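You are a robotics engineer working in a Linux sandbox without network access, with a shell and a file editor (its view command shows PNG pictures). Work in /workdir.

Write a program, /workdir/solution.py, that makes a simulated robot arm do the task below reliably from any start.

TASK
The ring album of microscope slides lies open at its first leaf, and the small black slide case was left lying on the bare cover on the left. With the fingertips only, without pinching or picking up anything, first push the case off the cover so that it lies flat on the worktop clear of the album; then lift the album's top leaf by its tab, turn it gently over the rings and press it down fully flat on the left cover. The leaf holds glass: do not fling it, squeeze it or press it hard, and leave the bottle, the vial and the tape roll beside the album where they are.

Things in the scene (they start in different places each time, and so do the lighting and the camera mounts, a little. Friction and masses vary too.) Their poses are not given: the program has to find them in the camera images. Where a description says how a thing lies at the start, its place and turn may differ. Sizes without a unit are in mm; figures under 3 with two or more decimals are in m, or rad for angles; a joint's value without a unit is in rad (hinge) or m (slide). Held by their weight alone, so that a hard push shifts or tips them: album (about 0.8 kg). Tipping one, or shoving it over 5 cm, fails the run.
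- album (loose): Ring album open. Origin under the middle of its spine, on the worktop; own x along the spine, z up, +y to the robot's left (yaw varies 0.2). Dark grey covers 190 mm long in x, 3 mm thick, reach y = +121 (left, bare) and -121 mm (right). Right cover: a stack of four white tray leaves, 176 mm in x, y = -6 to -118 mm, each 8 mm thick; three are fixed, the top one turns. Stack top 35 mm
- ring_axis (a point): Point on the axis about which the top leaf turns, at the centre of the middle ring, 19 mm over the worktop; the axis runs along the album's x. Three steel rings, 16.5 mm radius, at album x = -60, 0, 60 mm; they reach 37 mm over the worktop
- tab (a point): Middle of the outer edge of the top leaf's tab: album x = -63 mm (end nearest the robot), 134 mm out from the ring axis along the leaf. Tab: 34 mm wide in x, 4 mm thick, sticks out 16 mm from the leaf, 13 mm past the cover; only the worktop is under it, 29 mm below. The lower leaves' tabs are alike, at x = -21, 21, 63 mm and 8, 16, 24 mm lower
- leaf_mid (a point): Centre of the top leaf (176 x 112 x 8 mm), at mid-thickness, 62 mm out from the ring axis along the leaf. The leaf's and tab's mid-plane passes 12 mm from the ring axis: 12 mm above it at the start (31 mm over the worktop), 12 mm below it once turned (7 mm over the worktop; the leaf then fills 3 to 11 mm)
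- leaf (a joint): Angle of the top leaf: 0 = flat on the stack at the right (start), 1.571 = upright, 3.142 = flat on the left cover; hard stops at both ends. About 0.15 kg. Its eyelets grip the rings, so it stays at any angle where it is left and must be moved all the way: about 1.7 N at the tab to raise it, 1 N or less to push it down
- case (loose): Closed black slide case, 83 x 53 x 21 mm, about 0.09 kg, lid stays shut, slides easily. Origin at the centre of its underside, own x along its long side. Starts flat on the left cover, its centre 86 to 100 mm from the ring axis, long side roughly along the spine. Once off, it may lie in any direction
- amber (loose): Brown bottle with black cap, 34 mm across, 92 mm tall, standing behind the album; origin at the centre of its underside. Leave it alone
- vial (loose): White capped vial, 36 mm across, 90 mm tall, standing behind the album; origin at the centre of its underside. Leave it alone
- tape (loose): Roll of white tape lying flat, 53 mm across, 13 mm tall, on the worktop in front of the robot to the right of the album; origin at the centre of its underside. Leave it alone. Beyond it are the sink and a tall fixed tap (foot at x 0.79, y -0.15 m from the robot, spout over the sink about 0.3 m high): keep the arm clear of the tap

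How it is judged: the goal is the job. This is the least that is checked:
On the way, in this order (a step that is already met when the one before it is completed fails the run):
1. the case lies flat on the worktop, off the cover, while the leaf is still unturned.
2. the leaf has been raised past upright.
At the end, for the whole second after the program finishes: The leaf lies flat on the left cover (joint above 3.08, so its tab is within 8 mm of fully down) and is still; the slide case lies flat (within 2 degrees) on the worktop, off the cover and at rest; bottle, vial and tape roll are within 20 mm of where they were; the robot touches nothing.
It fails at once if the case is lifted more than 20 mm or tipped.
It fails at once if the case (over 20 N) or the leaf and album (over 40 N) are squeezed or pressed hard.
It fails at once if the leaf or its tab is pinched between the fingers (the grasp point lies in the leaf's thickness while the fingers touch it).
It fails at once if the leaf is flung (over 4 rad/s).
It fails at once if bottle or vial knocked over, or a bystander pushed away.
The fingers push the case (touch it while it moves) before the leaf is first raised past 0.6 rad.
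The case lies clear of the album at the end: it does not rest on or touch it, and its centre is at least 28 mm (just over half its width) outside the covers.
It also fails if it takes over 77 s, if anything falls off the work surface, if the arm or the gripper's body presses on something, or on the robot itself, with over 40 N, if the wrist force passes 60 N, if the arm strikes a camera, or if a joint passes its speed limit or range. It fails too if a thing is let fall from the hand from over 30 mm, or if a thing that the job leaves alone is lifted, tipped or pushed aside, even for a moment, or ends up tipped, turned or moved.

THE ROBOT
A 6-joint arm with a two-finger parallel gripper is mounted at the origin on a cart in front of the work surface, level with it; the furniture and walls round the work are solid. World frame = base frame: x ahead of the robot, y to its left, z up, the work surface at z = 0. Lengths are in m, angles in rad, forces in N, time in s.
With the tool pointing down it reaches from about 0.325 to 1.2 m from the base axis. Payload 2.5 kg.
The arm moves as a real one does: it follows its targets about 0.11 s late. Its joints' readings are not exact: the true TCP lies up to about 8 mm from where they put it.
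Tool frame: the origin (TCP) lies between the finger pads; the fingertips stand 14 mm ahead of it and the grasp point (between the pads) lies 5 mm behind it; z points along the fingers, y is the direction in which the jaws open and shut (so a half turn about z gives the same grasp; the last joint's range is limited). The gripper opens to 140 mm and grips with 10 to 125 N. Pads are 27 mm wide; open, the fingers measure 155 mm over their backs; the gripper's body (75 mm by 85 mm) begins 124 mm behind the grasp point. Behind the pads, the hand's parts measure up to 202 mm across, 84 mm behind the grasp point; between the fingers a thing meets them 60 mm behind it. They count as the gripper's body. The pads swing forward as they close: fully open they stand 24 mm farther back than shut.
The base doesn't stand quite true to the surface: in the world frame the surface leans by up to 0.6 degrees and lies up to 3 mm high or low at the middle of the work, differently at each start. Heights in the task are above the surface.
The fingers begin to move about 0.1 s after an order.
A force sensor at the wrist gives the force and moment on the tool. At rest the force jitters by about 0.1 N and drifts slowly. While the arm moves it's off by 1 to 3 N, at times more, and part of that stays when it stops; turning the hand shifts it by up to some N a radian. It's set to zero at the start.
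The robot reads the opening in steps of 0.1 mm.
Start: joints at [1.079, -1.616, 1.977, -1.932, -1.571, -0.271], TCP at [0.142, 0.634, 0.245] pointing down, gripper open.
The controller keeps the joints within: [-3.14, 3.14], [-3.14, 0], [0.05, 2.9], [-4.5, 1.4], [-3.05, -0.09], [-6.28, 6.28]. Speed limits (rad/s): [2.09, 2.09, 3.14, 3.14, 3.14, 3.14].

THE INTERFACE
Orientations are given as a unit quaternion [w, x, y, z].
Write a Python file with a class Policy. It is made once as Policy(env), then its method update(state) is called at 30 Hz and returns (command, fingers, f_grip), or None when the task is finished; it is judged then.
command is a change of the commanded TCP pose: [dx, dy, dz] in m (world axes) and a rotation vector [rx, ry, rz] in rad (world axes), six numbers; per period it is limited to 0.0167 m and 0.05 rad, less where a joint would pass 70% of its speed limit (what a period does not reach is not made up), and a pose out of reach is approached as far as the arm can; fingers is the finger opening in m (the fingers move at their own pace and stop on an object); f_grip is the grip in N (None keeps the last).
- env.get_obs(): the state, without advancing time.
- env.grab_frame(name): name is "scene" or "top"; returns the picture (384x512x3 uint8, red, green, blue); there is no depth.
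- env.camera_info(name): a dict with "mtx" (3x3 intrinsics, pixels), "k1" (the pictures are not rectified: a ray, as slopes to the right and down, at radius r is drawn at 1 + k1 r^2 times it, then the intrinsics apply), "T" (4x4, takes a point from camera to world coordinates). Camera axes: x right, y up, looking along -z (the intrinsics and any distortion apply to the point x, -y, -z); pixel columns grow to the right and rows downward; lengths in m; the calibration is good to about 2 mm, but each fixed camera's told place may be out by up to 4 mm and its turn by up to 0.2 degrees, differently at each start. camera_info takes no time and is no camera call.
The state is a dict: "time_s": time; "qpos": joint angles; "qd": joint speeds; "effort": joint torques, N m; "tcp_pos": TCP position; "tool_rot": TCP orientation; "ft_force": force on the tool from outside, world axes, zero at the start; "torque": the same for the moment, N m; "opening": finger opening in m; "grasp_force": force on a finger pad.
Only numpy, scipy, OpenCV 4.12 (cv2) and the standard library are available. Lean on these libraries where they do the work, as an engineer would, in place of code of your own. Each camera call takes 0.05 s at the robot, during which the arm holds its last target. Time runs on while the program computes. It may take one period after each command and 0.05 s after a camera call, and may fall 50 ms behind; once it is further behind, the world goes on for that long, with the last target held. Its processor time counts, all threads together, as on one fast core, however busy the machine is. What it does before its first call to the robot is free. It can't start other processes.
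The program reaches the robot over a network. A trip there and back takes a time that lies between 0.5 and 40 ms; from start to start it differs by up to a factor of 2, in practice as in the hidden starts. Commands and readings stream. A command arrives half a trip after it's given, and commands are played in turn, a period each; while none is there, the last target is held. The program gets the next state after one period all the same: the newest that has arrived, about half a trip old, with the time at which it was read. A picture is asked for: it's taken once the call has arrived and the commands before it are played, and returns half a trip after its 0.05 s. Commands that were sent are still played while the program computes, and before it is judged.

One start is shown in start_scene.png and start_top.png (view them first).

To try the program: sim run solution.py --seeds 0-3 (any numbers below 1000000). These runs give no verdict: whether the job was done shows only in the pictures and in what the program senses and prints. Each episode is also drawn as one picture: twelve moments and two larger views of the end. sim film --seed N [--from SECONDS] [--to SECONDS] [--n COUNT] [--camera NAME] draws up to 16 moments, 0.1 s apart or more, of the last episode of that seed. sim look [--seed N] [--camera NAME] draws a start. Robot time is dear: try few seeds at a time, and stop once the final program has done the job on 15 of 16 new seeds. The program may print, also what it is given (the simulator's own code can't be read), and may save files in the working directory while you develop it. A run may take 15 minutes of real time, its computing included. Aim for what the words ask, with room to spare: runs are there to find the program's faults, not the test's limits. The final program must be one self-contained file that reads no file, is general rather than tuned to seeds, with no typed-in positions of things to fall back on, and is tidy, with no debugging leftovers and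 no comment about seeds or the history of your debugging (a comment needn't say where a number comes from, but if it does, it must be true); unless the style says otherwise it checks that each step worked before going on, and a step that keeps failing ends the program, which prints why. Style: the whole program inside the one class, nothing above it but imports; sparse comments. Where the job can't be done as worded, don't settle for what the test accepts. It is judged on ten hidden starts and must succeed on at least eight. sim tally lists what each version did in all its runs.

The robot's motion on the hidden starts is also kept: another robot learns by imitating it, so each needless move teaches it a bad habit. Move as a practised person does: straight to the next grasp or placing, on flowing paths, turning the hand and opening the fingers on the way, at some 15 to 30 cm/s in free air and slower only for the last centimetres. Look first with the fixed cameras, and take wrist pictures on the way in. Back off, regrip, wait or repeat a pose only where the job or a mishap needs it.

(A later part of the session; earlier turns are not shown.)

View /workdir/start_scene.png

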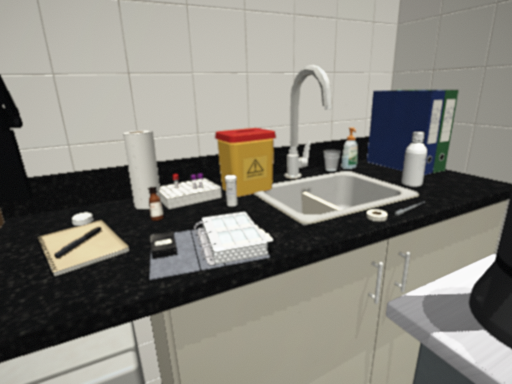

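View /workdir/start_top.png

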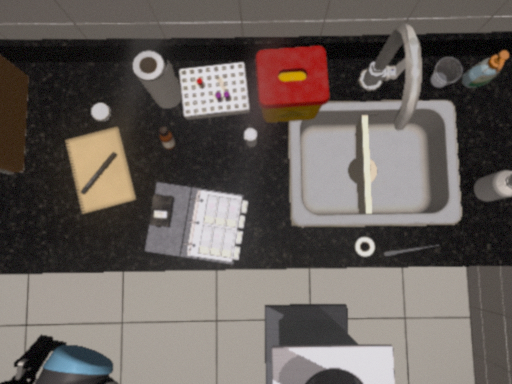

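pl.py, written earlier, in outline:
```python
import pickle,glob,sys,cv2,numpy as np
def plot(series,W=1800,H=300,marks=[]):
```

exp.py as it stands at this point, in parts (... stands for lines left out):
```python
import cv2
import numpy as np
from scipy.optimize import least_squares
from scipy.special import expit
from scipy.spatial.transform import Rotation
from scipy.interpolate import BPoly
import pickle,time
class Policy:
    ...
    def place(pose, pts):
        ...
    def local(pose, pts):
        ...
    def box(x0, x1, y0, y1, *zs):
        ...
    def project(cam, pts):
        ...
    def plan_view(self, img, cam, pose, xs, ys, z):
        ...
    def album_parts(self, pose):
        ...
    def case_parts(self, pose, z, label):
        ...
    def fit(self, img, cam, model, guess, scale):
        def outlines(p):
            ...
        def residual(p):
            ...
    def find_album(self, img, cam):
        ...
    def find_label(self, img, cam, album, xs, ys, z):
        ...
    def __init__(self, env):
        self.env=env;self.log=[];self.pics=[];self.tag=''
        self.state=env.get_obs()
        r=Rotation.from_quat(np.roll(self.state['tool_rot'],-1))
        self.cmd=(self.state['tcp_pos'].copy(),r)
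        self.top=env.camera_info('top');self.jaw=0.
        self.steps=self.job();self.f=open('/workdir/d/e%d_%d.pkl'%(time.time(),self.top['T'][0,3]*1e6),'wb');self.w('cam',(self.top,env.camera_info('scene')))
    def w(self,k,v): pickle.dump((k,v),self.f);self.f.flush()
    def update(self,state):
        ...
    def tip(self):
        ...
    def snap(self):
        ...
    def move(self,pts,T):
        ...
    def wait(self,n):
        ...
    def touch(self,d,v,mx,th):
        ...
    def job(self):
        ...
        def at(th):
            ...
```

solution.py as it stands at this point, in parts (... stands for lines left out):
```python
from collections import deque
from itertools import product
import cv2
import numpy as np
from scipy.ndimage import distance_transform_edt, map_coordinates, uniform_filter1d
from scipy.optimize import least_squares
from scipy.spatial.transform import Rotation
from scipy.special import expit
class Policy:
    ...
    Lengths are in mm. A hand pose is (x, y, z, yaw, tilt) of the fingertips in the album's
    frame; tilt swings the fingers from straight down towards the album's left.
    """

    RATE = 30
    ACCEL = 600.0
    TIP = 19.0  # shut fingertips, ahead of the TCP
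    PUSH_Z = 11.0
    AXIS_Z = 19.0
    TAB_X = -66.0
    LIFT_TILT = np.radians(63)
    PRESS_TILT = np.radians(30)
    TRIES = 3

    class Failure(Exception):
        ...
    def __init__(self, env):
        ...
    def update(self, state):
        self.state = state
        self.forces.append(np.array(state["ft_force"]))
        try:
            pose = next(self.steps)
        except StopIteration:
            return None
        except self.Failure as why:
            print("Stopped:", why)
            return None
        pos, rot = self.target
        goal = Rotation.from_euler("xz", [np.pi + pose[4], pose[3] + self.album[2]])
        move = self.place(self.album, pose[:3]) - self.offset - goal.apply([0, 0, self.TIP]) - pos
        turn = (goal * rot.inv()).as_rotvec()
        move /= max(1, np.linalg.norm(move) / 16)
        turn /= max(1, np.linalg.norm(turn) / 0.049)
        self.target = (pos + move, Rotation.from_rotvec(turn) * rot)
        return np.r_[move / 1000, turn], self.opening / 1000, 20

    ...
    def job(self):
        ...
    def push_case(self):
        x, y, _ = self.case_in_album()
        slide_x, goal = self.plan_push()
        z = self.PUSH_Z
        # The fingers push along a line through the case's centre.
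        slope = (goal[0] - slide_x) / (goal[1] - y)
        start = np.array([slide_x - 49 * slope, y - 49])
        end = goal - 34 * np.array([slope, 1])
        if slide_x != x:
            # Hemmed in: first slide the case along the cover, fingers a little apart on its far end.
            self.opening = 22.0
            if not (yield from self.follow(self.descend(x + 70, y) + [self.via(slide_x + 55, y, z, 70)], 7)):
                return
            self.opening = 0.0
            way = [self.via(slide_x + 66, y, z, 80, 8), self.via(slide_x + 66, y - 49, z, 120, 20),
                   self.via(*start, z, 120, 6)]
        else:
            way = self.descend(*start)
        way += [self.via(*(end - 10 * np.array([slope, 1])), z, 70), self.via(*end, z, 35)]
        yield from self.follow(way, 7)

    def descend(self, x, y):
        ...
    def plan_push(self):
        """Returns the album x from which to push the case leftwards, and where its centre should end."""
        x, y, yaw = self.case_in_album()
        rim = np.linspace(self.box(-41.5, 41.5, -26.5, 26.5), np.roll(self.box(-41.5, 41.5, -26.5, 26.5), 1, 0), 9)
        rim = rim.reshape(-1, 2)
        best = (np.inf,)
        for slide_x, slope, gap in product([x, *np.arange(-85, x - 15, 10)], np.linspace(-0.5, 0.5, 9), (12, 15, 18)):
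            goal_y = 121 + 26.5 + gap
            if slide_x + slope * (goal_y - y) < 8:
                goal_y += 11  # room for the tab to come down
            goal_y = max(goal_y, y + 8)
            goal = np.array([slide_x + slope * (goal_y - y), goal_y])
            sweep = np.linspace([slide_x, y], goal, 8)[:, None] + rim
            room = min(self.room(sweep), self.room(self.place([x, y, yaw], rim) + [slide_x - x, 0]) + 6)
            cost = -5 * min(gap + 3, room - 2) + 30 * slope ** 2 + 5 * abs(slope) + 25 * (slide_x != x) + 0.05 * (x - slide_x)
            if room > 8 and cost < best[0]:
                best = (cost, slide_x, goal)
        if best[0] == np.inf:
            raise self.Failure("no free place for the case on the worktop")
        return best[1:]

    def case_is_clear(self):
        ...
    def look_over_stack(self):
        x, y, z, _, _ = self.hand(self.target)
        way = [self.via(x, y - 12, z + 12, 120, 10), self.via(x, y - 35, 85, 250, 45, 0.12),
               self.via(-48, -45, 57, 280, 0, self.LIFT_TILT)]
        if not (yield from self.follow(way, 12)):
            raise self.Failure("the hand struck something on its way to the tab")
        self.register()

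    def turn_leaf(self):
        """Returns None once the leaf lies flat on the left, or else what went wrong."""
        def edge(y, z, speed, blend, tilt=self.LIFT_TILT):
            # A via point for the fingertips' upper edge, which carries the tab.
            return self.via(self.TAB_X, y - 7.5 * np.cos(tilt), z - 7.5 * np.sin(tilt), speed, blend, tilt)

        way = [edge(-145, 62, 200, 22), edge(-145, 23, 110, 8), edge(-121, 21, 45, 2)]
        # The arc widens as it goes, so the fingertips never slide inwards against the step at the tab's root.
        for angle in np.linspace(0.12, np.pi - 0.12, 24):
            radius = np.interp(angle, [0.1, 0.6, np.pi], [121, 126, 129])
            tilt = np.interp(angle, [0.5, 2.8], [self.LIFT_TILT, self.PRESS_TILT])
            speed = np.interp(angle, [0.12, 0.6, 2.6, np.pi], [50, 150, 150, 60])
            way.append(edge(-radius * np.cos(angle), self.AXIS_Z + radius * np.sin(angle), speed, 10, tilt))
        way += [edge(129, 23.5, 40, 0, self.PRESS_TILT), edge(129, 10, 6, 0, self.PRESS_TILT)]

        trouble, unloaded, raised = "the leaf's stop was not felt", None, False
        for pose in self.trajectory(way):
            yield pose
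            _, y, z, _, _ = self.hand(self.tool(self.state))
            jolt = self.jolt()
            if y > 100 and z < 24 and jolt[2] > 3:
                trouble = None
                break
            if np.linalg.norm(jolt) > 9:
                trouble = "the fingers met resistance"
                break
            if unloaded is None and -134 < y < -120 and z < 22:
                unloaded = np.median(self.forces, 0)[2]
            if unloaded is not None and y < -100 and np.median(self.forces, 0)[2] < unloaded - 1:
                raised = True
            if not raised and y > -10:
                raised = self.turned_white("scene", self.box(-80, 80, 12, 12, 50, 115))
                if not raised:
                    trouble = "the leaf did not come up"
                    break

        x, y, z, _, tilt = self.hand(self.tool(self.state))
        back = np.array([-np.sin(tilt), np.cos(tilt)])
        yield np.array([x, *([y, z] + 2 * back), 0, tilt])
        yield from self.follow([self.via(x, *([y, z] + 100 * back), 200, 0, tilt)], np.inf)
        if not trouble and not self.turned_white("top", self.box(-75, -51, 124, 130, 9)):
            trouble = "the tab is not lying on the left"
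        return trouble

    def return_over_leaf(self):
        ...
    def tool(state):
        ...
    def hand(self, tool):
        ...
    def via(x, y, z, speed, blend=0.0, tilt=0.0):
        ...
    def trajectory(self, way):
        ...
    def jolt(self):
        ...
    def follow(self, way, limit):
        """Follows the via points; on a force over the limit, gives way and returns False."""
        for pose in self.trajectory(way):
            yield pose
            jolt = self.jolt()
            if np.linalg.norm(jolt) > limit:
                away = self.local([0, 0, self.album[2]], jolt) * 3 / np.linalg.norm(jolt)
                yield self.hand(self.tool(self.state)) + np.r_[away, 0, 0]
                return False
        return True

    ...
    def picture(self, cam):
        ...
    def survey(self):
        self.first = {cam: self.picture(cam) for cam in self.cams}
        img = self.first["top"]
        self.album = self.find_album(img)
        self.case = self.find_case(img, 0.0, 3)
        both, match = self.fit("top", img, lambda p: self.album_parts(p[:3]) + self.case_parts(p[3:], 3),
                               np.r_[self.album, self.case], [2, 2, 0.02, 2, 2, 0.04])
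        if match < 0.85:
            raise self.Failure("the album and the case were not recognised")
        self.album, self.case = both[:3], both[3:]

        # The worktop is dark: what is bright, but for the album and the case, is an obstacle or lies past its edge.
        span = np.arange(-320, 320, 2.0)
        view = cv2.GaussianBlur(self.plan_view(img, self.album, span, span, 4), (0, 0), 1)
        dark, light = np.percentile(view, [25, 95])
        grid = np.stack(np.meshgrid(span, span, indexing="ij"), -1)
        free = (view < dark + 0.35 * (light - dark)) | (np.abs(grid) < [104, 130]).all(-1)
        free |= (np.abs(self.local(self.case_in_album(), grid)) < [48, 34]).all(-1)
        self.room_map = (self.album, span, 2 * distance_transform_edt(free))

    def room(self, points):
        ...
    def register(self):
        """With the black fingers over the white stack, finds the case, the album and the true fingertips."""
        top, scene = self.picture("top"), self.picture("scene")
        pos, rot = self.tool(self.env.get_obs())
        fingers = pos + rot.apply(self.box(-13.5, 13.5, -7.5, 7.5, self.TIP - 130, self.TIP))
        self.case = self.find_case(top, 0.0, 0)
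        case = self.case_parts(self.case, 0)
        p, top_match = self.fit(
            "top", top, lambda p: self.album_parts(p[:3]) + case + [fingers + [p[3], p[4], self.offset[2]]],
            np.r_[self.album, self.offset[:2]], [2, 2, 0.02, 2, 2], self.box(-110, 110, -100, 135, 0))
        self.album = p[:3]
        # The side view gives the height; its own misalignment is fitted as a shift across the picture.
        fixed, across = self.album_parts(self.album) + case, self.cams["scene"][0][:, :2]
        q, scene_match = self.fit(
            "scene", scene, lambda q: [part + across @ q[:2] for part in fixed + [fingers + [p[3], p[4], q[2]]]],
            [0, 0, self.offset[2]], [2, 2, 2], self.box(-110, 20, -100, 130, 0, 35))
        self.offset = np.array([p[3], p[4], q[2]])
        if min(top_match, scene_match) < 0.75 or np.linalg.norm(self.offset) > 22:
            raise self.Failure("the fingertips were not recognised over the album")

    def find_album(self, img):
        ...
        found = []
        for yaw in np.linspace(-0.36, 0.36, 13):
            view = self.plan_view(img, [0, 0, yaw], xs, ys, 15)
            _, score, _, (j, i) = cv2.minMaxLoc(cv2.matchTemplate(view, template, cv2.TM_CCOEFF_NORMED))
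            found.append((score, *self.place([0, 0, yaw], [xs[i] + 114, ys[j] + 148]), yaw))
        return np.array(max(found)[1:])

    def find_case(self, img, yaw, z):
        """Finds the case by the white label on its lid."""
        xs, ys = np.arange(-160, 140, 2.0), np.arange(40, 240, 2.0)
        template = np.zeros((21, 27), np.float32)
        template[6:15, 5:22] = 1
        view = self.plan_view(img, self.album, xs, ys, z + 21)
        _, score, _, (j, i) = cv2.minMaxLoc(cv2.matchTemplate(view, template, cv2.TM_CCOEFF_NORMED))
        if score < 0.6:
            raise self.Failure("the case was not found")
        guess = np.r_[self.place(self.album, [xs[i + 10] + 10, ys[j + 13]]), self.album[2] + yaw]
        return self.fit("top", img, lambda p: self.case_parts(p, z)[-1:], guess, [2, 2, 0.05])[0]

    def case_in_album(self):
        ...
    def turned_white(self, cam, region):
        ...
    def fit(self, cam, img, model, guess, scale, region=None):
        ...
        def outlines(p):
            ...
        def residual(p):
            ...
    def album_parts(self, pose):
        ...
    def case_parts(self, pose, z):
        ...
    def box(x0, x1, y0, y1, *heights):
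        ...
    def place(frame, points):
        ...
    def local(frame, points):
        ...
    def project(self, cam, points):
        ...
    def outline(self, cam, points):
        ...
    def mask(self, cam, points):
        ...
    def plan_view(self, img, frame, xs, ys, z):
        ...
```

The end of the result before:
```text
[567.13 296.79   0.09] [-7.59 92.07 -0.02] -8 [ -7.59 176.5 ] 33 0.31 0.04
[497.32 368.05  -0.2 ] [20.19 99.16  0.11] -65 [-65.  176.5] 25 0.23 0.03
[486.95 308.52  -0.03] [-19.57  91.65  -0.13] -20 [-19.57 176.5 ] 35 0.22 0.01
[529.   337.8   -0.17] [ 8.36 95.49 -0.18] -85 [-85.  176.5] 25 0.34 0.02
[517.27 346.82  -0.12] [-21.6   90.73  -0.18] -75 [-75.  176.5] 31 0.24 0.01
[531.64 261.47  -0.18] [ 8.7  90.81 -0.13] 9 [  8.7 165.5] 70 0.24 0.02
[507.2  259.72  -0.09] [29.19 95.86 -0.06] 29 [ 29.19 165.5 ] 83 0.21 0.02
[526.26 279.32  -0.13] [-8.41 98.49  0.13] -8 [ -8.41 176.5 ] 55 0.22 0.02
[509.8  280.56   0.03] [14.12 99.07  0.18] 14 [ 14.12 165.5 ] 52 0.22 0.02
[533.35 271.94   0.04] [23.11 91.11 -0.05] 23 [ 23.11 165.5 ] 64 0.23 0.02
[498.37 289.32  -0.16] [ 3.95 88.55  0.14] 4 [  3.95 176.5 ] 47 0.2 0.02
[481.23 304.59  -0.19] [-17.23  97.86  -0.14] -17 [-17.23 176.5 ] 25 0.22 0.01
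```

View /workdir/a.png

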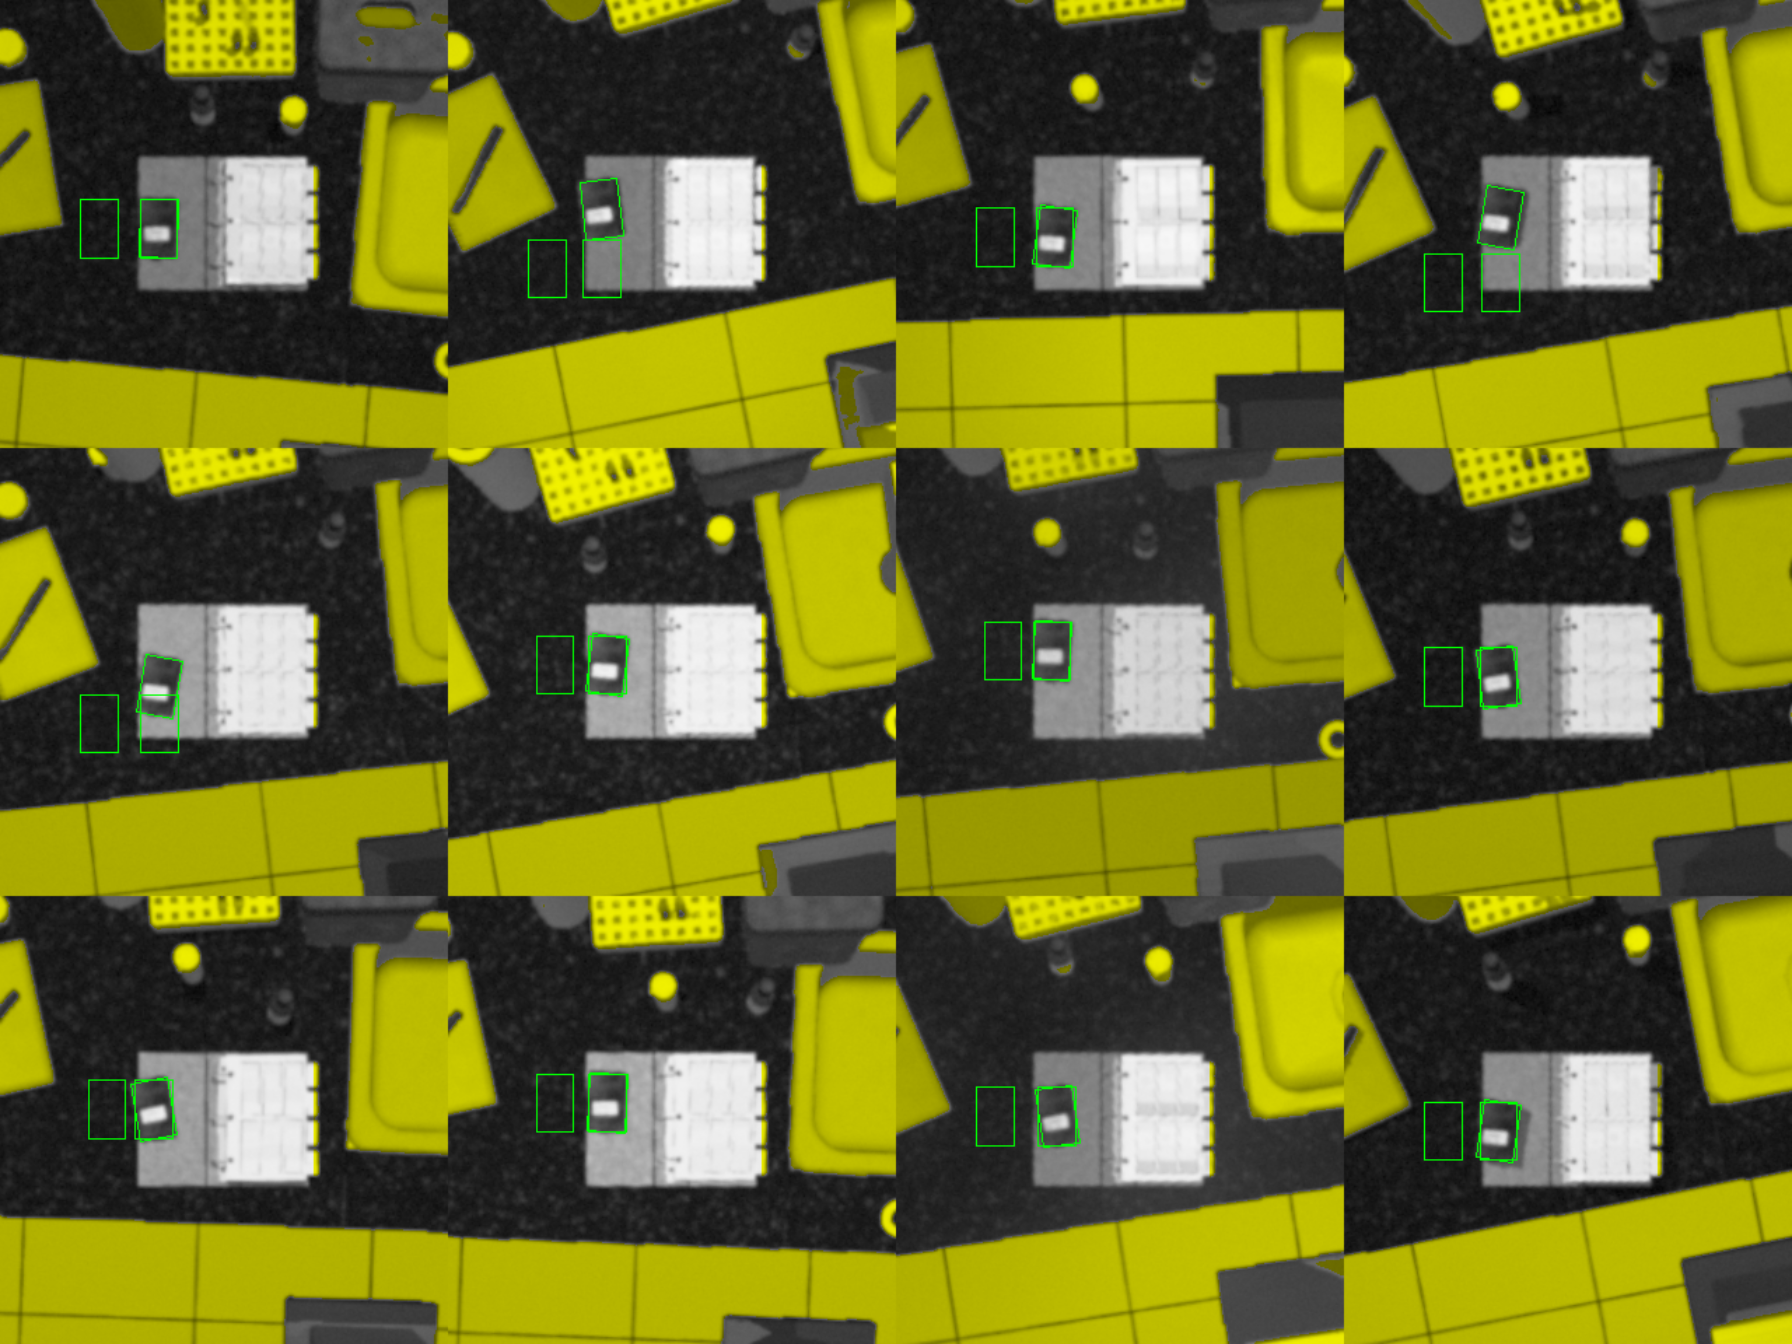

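```bash
cd /workdir; sed -i 's/dark + 0.35 \* (light/dark + 0.2 * (light/; s/np.arange(-85, x - 15, 10)/np.arange(-80, x - 15, 10)/' solution.py
cat > wrap.txt <<'E'

import pickle,time
Base=Policy
np.set_printoptions(precision=2,suppress=True,linewidth=160)
class Env:
    def __init__(s,e,p):s.e=e;s.p=p
    def __getattr__(s,k):return getattr(s.e,k)
    def grab_frame(s,n):
        im=s.e.grab_frame(n);s.p.w('img',(s.p.tag,n,im));return im
class Policy(Base):
    def __init__(s,env):
        s.tag='';s.f=open('/workdir/d/e%d_%d.pkl'%(time.time(),env.camera_info('top')['T'][0,3]*1e6),'wb')
        super().__init__(Env(env,s));s.w('cam',s.cams);s.peak={}
    def w(s,k,v): pickle.dump((k,v),s.f);s.f.flush()
    def update(s,st):
        r=super().update(st)
        if hasattr(s,'album'): s.w('log',(s.tag,s.hand(s.target),s.hand(s.tool(st)),st))
        if r is None:
            Base.picture(s,'scene');im=Base.picture(s,'top');print('end',s.end(im))
        return r
    def end(s,im):
        def m(p):
            return [s.place(p,b) for b in (s.box(-95,95,-121,121,3),s.box(-88,88,6,118,3,11),s.box(-80,-46,116,134,9),s.box(-88,88,-118,-6,3,27))]
        a,q=s.fit('top',im,m,s.album,[2,2,.02],s.box(-20,110,-110,135,0))
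        return (a-s.album)*[1,1,100],round(q,2)
    def plan_push(s):
        r=super().plan_push();print('album',s.album,'case',s.case_in_album(),'plan',r);s.tag='push';return r
    def look_over_stack(s):
        s.tag='look';yield from super().look_over_stack()
    def register(s):
        a=s.album;s.q=[];super().register();print('reg t=%.1f'%s.state['time_s'],'off',s.offset,'dalb',(s.album-a)*[1,1,100],'case',s.case_in_album(),'q',np.array(s.q));s.w('reg',(s.album,s.case,s.offset,s.tool(s.env.get_obs())))
    def fit(s,*a):
        r=super().fit(*a);s.q=getattr(s,'q',[])+[r[1]];return r
    def turned_white(s,c,r):
        v=super().turned_white(c,r);print('white',c,v);return v
    def turn_leaf(s):
        s.tag='turn';g=super().turn_leaf();hit=False
        while 1:
            try:p=next(g)
            except StopIteration as e:return e.value
            h=s.hand(s.tool(s.state))
            if not hit and h[1]>100 and s.jolt()[2]>3: hit=True;print('press at',h);s.tag='up'
            yield p
E
cat > dev.sh <<'E'
cat solution.py wrap.txt $2 > dev.py; sim run dev.py --seeds $1
E
cat > pl2.py <<'E'
from pl import *
O=[];Q=[]
for f in sorted(glob.glob('d/e*.pkl'))[-int(sys.argv[1]):]:
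    D=load(f);log=D['log']
    F=np.array([l[3]['ft_force'] for l in log]);m=[(i,log[i][0]) for i in range(len(log)) if i==0 or log[i][0]!=log[i-1][0]]
    O.append(plot(F.T,marks=m,H=260))
    if len(sys.argv)>2:
        P=np.array([l[3]['tcp_pos'] for l in log]);O.append(plot([np.linalg.norm(np.gradient(P,axis=0),axis=1)*30*20],marks=m,H=150))
    I=D['img'];I=I[2:4]+I[-2:]
    Q.append(np.hstack([cv2.resize(im[150:290,90:330] if n=='top' else im[160:300,90:330],None,fx=2,fy=2,interpolation=cv2.INTER_CUBIC) for t,n,im in I]))
cv2.imwrite('a.png',np.vstack(O));cv2.imwrite('b.png',(255*(np.vstack(Q)[...,::-1]/255)**.8).astype('u1'))
E
sh dev.sh 0-1; python3 pl2.py 2 v
```

View /workdir/a.png

View /workdir/b.png

```text
seed 0: ran (18.37 s, 0.6 s of it while the program computed)
  peaks (forces smoothed over 0.04 s; joint_speed as a share of its limit): {'wrist_N': 7.88, 'joint_speed': 0.57}
  printed:
    album [497.32 368.05  -0.2 ] case [20.2  99.16  0.11] plan (np.float64(-70.0), array([-70. , 176.5]))
    reg t=9.9 off [-3.14 -2.81 -0.75] dalb [ 0.21  1.05 -0.04] case [-69.73 172.89   0.05] q [0.97 0.97 0.97]
    press at [-66.   122.57  18.3   -0.     0.52]
    white top True
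    end (array([ 0.44,  1.25, -0.33]), np.float64(0.95))
seed 1: ran (15.21 s, 0.35 s of it while the program computed)
  peaks (forces smoothed over 0.04 s; joint_speed as a share of its limit): {'wrist_N': 7.6, 'joint_speed': 0.46}
  printed:
    album [567.12 296.79   0.09] case [-7.62 92.08 -0.02] plan (np.float64(-7.6170300090198095), array([ -7.62, 176.5 ]))
    reg t=7.0 off [-8.74  1.49  3.7 ] dalb [ 0.01  0.56 -0.02] case [ -8.01 177.09   0.05] q [0.97 0.94 0.95]
    press at [-65.97 122.5   18.55   0.     0.52]
    white top True
    end (array([-0.19, -0.51, -0.16]), np.float64(0.84))
seed 0 drawn, picture: /workdir/pics/film_18_0.png
seed 1 drawn, picture: /workdir/pics/film_18_1.png
2 run
```

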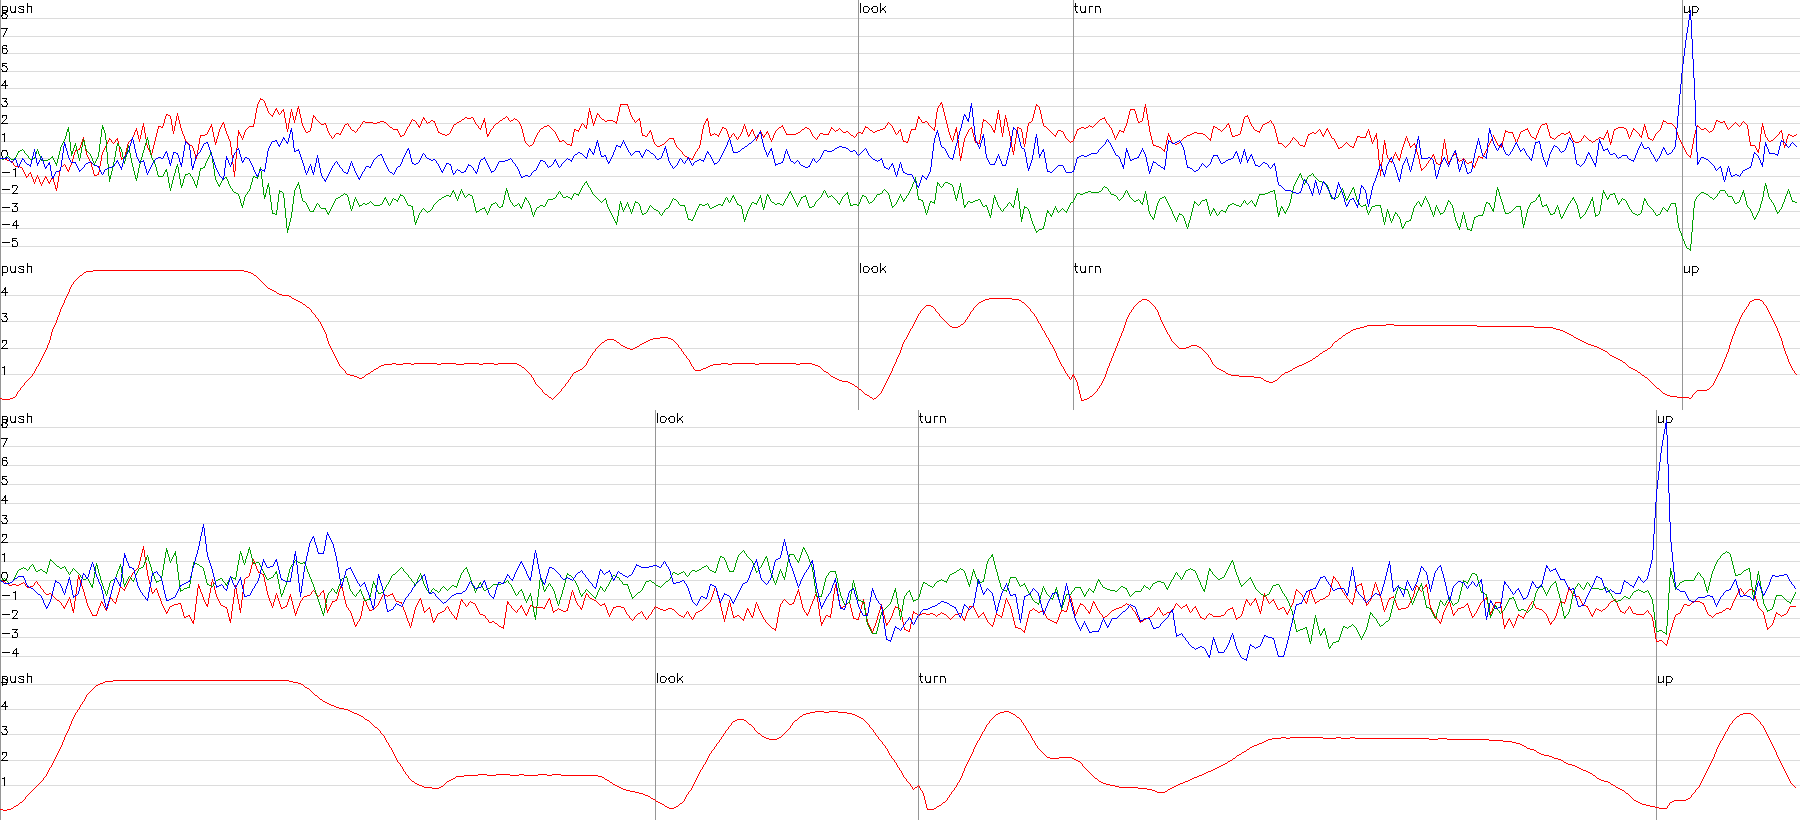

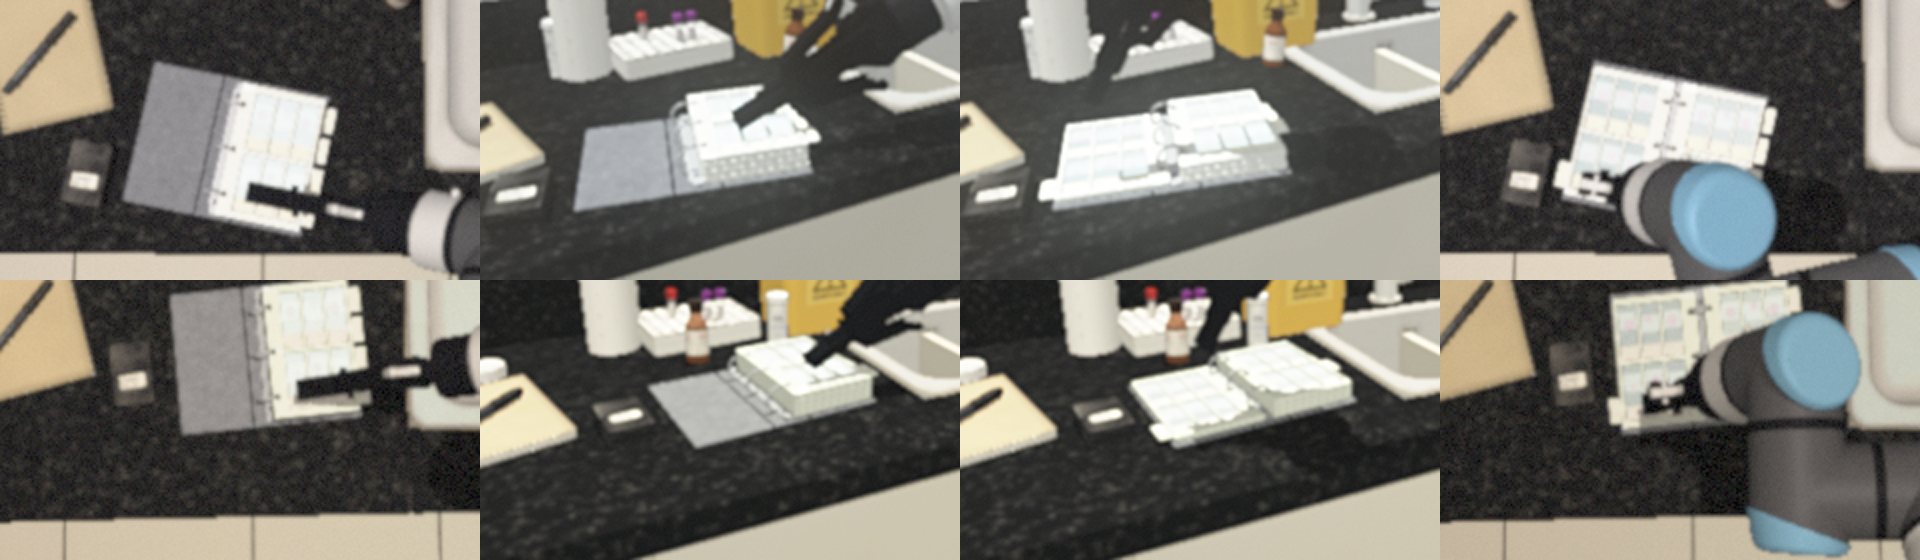

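```bash
cd /workdir; cat > o2.py <<'E'
from pl import *
import solution
from solution import *
np.set_printoptions(precision=2,suppress=True,linewidth=160)
O=[]
for f in sorted(glob.glob('d/e*.pkl'))[-int(sys.argv[1]):]:
    D=load(f)
    if 'reg' not in D: continue
    alb,case,off,tool=D['reg'][0];I=D['img']
    pz=[l[2][2] for l in D['log'] if l[0]=='up']
    print('true z off',off[2]-(pz[0]-14.75) if pz else None)
    for gam in(1,2.2):
        P=Policy.__new__(Policy);P.cams=D['cam'][0];P.album=alb;P.offset=np.zeros(3);P.first={'top':I[0][2][...,0],'scene':I[0][2][...,0]}
        P.picture=lambda c:(255*(I[2 if c=='top' else 3][2]/255)**gam).mean(2).astype('f4')
        P.tool=lambda s:tool;P.env=type('E',(),{'get_obs':lambda s:0})()
        fits=[];F=P.fit
        def fit(*a):
            r=F(*a);fits.append((a,r));return r
        P.fit=fit;P.register();print(gam,P.offset,P.album-alb,fits[-1][1],fits[-2][1][1])
        row=[]
        for a,r in fits[-2:]:
            parts=a[2](r[0]);c=P.project(a[0],parts[-1][4:].mean(0)).round().astype(int)-[28,20]
            im=cv2.cvtColor(cv2.resize(a[1][c[1]:c[1]+44,c[0]:c[0]+56],None,fx=8,fy=8,interpolation=cv2.INTER_NEAREST).astype('u1'),8)
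            for p in parts: cv2.polylines(im,[((P.outline(a[0],p)-c+.5)*8).astype('i4')],True,(0,0,255))
            row.append(im)
        O.append(np.hstack(row))
cv2.imwrite('a.png',np.vstack([np.hstack(O[i:i+2]) for i in range(0,min(len(O),10),2)]))
E
python3 o2.py 2
```

View /workdir/a.png

```text
true z off -4.295888874021784
1 [-3.07 -2.82 -0.79] [-0. -0. -0.] (array([ 4.51,  0.41, -0.79]), np.float64(0.9659000765971287)) 0.9728098686130361
2.2 [-3.09 -1.82 -2.4 ] [-0.32 -1.58 -0.  ] (array([ 4.55,  0.71, -2.4 ]), np.float64(0.9507541521658527)) 0.9665382161972685
true z off -0.09742888826046414
1 [-8.7   1.51  3.68] [ 0.   -0.01  0.  ] (array([ 3.48, -0.51,  3.68]), np.float64(0.9495635478882438)) 0.948822095867935
2.2 [-9.14  3.15  2.35] [-0.07 -0.42 -0.  ] (array([ 3.49, -0.46,  2.35]), np.float64(0.9152993534753838)) 0.8983771130514312
```

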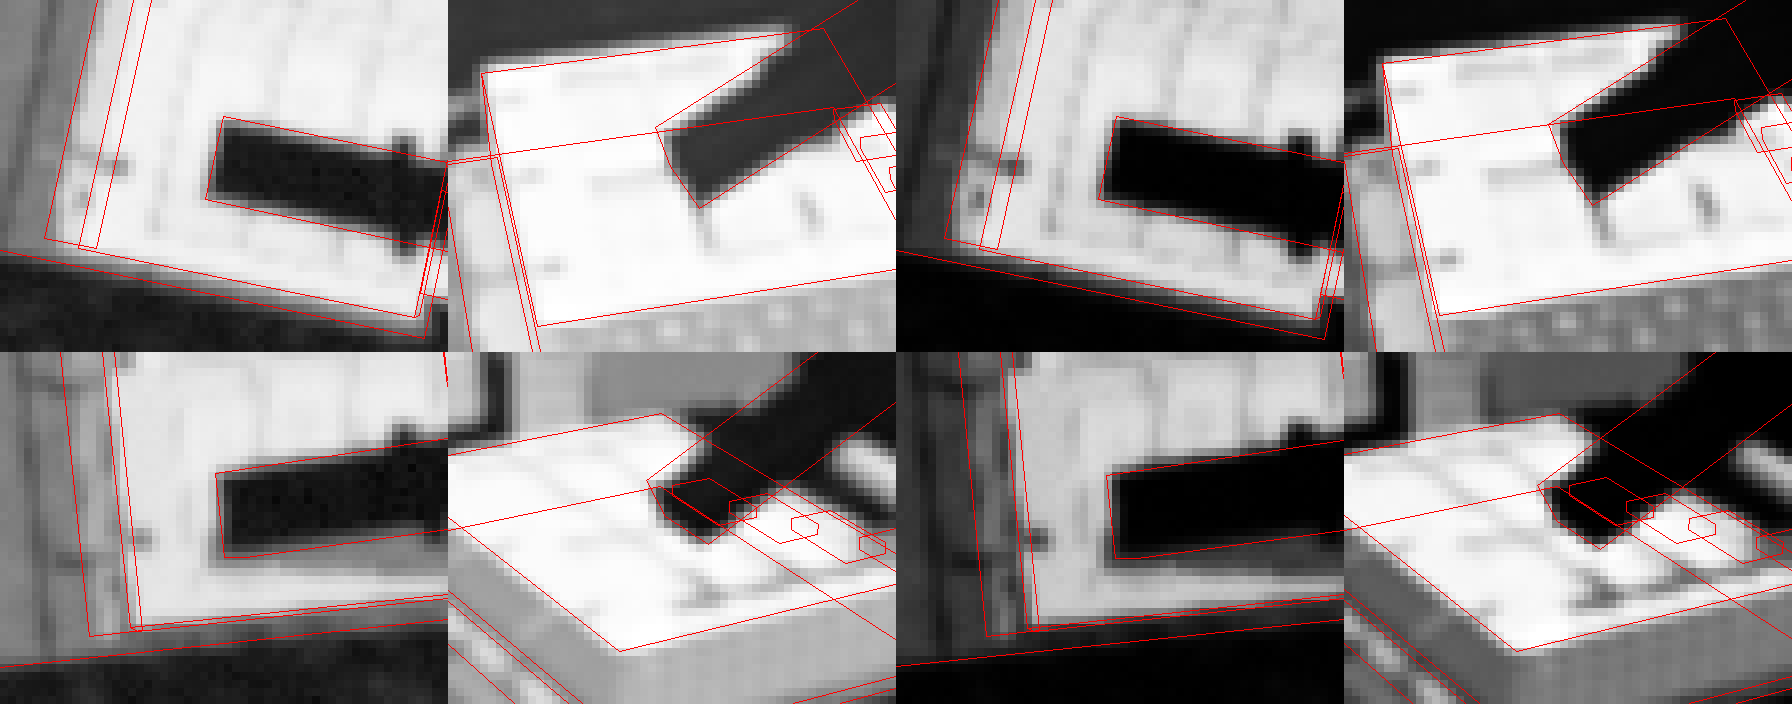

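```bash
cd /workdir; python3 - <<'E'
s=open('solution.py').read()
s=s.replace("""        self.register()

    def turn_leaf""","""        yield from [self.hand(self.target)] * 2
        self.register()

    def turn_leaf""")
s=s.replace('top, scene = self.picture("top"), self.picture("scene")','scene, top = self.picture("scene"), self.picture("top")')
s=s.replace("def find_case(self, img, yaw, z)","def find_case(self, img, z)").replace("self.album[2] + yaw]","self.album[2]]").replace("img, 0.0, 3)","img, 3)").replace("top, 0.0, 0)","top, 0)")
open('solution.py','w').write(s)
E
sed -i "s/I\[2 if c=='top' else 3\]/I[3 if c=='top' else 2]/" o2.py
cat > cal.txt <<'E'
    def turn_leaf(s):
        T=s.LIFT_TILT;s.tag='cal'
        e=lambda y,z,v,b:s.via(s.TAB_X,y-7.5*np.cos(T),z-7.5*np.sin(T),v,b,T)
        U=lambda:s.hand(s.tool(s.state))[1:3]+7.5*np.array([np.cos(T),np.sin(T)])
        yield from s.follow([e(-147,62,200,22),e(-147,27,110,0)],7)
        ok=yield from s.follow([e(-147,5,7,0)],3);print('floor z err',U()[1]-15*np.sin(T),not ok, 'world',s.place(s.album,[s.TAB_X,-154]))
        yield from s.follow([e(-143,23,50,3),e(-127,22,30,0)],7)
        for i in range(8): yield s.hand(s.target)
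        F=[];f0=np.mean(list(s.forces)[-6:],0)
        for p in s.trajectory([e(-113,22,8,0)]):
            yield p;F.append((U()[0],s.forces[-1][1]-f0[1]))
        F=np.array(F);k=np.argmin([np.var(F[:i,1])*i+np.var(F[i:,1])*(len(F)-i) for i in range(3,len(F)-3)])+3
        print('stack y err',F[k,0]+118,F[k:,1].mean())
E
sh dev.sh 3,5,6,7 cal.txt
```

```text
seed 3: ran (16.92 s, 0.37 s of it while the program computed)
  peaks (forces smoothed over 0.04 s; joint_speed as a share of its limit): {'wrist_N': 11.03, 'joint_speed': 0.56}
  printed:
    album [486.95 308.51  -0.03] case [-19.57  91.67  -0.13] plan (np.float64(-19.569815275274006), array([-19.57, 176.5 ]))
    reg t=6.8 off [-5.59 -7.19  7.63] dalb [ 0.04  0.37 -0.22] case [-23.68 167.4    0.05] q [0.97 0.97 0.92]
    floor z err 2.0121028956592486 True world [416.62 156.82]
    stack y err -1.5304003949546114 -1.455689136483224
    end (array([ 1.92,  4.95, -1.38]), np.float64(0.96))
seed 5: ran (19.46 s, 0.34 s of it while the program computed)
  peaks (forces smoothed over 0.04 s; joint_speed as a share of its limit): {'wrist_N': 12.99, 'joint_speed': 0.54}
  printed:
    album [517.26 346.82  -0.12] case [-21.6   90.74  -0.18] plan (np.float64(-70.0), array([-70. , 176.5]))
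    reg t=9.3 off [-6.13 -4.15  3.92] dalb [ 0.07  0.55 -0.14] case [-73.78 171.19   0.05] q [0.97 0.97 0.95]
    floor z err 1.8010280981528854 True world [433.7  202.19]
    stack y err -1.9071792001500114 -1.3013057819672873
    end (array([ 2.54,  4.55, -1.81]), np.float64(0.96))
seed 6: ran (16.65 s, 0.3 s of it while the program computed)
  peaks (forces smoothed over 0.04 s; joint_speed as a share of its limit): {'wrist_N': 9.1, 'joint_speed': 0.54}
  printed:
    album [507.2  259.7   -0.09] case [29.15 95.84 -0.06] plan (np.float64(29.147411144330285), array([ 29.15, 165.5 ]))
    reg t=6.9 off [-5.37 -4.41  2.07] dalb [0.12 0.83 0.36] case [ 28.13 160.55   0.07] q [0.97 0.96 0.95]
    floor z err 3.8918139391982205 True world [428.96 112.44]
    stack y err -1.2443676152521732 -1.333979259081226
    end (array([ 1.72,  4.42, -1.76]), np.float64(0.94))
seed 7: ran (16.9 s, 0.23 s of it while the program computed)
  peaks (forces smoothed over 0.04 s; joint_speed as a share of its limit): {'wrist_N': 10.18, 'joint_speed': 0.54}
  printed:
    album [526.27 279.32  -0.13] case [-8.4  98.47  0.13] plan (np.float64(-8.402183292906745), array([ -8.4, 176.5]))
    reg t=6.8 off [-4.51 -2.89  2.63] dalb [0.12 0.96 0.02] case [ -4.57 172.84   0.05] q [0.97 0.97 0.92]
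    floor z err 1.4621662717472343 True world [440.8  136.24]
    stack y err -2.142967619367198 -1.0865646790690011
    end (array([ 3.02,  5.  , -1.85]), np.float64(0.96))
seed 3 drawn, picture: /workdir/pics/film_22_3.png
seed 5 drawn, picture: /workdir/pics/film_22_5.png
seed 6 drawn, picture: /workdir/pics/film_22_6.png
seed 7 drawn, picture: /workdir/pics/film_22_7.png
4 run
```

```bash
cd /workdir; python3 - <<'E'
s=open('solution.py').read()
s=s.replace("""        fingers = pos + rot.apply(self.box(-13.5, 13.5, -7.5, 7.5, self.TIP - 130, self.TIP))""","""        # Against the bright leaf the fingers look 2 mm short.
        fingers = pos + rot.apply(self.box(-13.5, 13.5, -7.5, 7.5, self.TIP - 130, self.TIP - 2))""")
s=s.replace("PUSH_Z = 11.0","PUSH_Z = 12.0").replace("edge(-145, 23, 110, 8)","edge(-145, 25, 110, 8)")
s=s.replace("""        start = np.array([slide_x - 49 * slope, y - 49])
""","""        run_up = min((y + 13) / 2, 56)  # at most back to midway between the case and the rings
        start = np.array([slide_x - run_up * slope, y - run_up])
""").replace("slide_x + 66, y - 49,","slide_x + 66, start[1],")
open('solution.py','w').write(s)
E
sed -i 's/for gam in(1,2.2)/for gam in(1,)/; s/print(gam,P.offset/print(gam,P.offset-off/' o2.py; python3 o2.py 4
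cat > tap.py <<'E'
from solution import *
import pickle,glob
np.set_printoptions(precision=0,suppress=True)
d=pickle.load(open(sorted(glob.glob('d/s*.pkl'))[1],'rb'))
cv2.imwrite('a.png',np.hstack([cv2.resize(d['top'][0][0:240,270:510,::-1],None,fx=4,fy=4),cv2.resize(d['scene'][0][20:260,220:460,::-1],None,fx=4,fy=4)]))
E
python3 tap.py
```

View /workdir/a.png

```text
true z off None
1 [ 0.19  1.65 -0.87] [ 0.  0. -0.] (array([-2.75,  0.16,  3.05]), np.float64(0.9521908945312674)) 0.970327844592837
true z off None
1 [ 0.08  1.7  -0.93] [ 0. -0. -0.] (array([-5.21, -4.74,  6.71]), np.float64(0.9216331368769342)) 0.9739828556542873
true z off None
1 [ 0.13  1.73 -0.91] [-0.01 -0.   -0.  ] (array([-3.49,  3.03,  1.16]), np.float64(0.9510379294243858)) 0.9632481776546593
true z off None
1 [ 0.2   1.74 -0.89] [-0. -0. -0.] (array([ 1.7 , -2.93,  1.74]), np.float64(0.9159694582456921)) 0.9677421055074841
```

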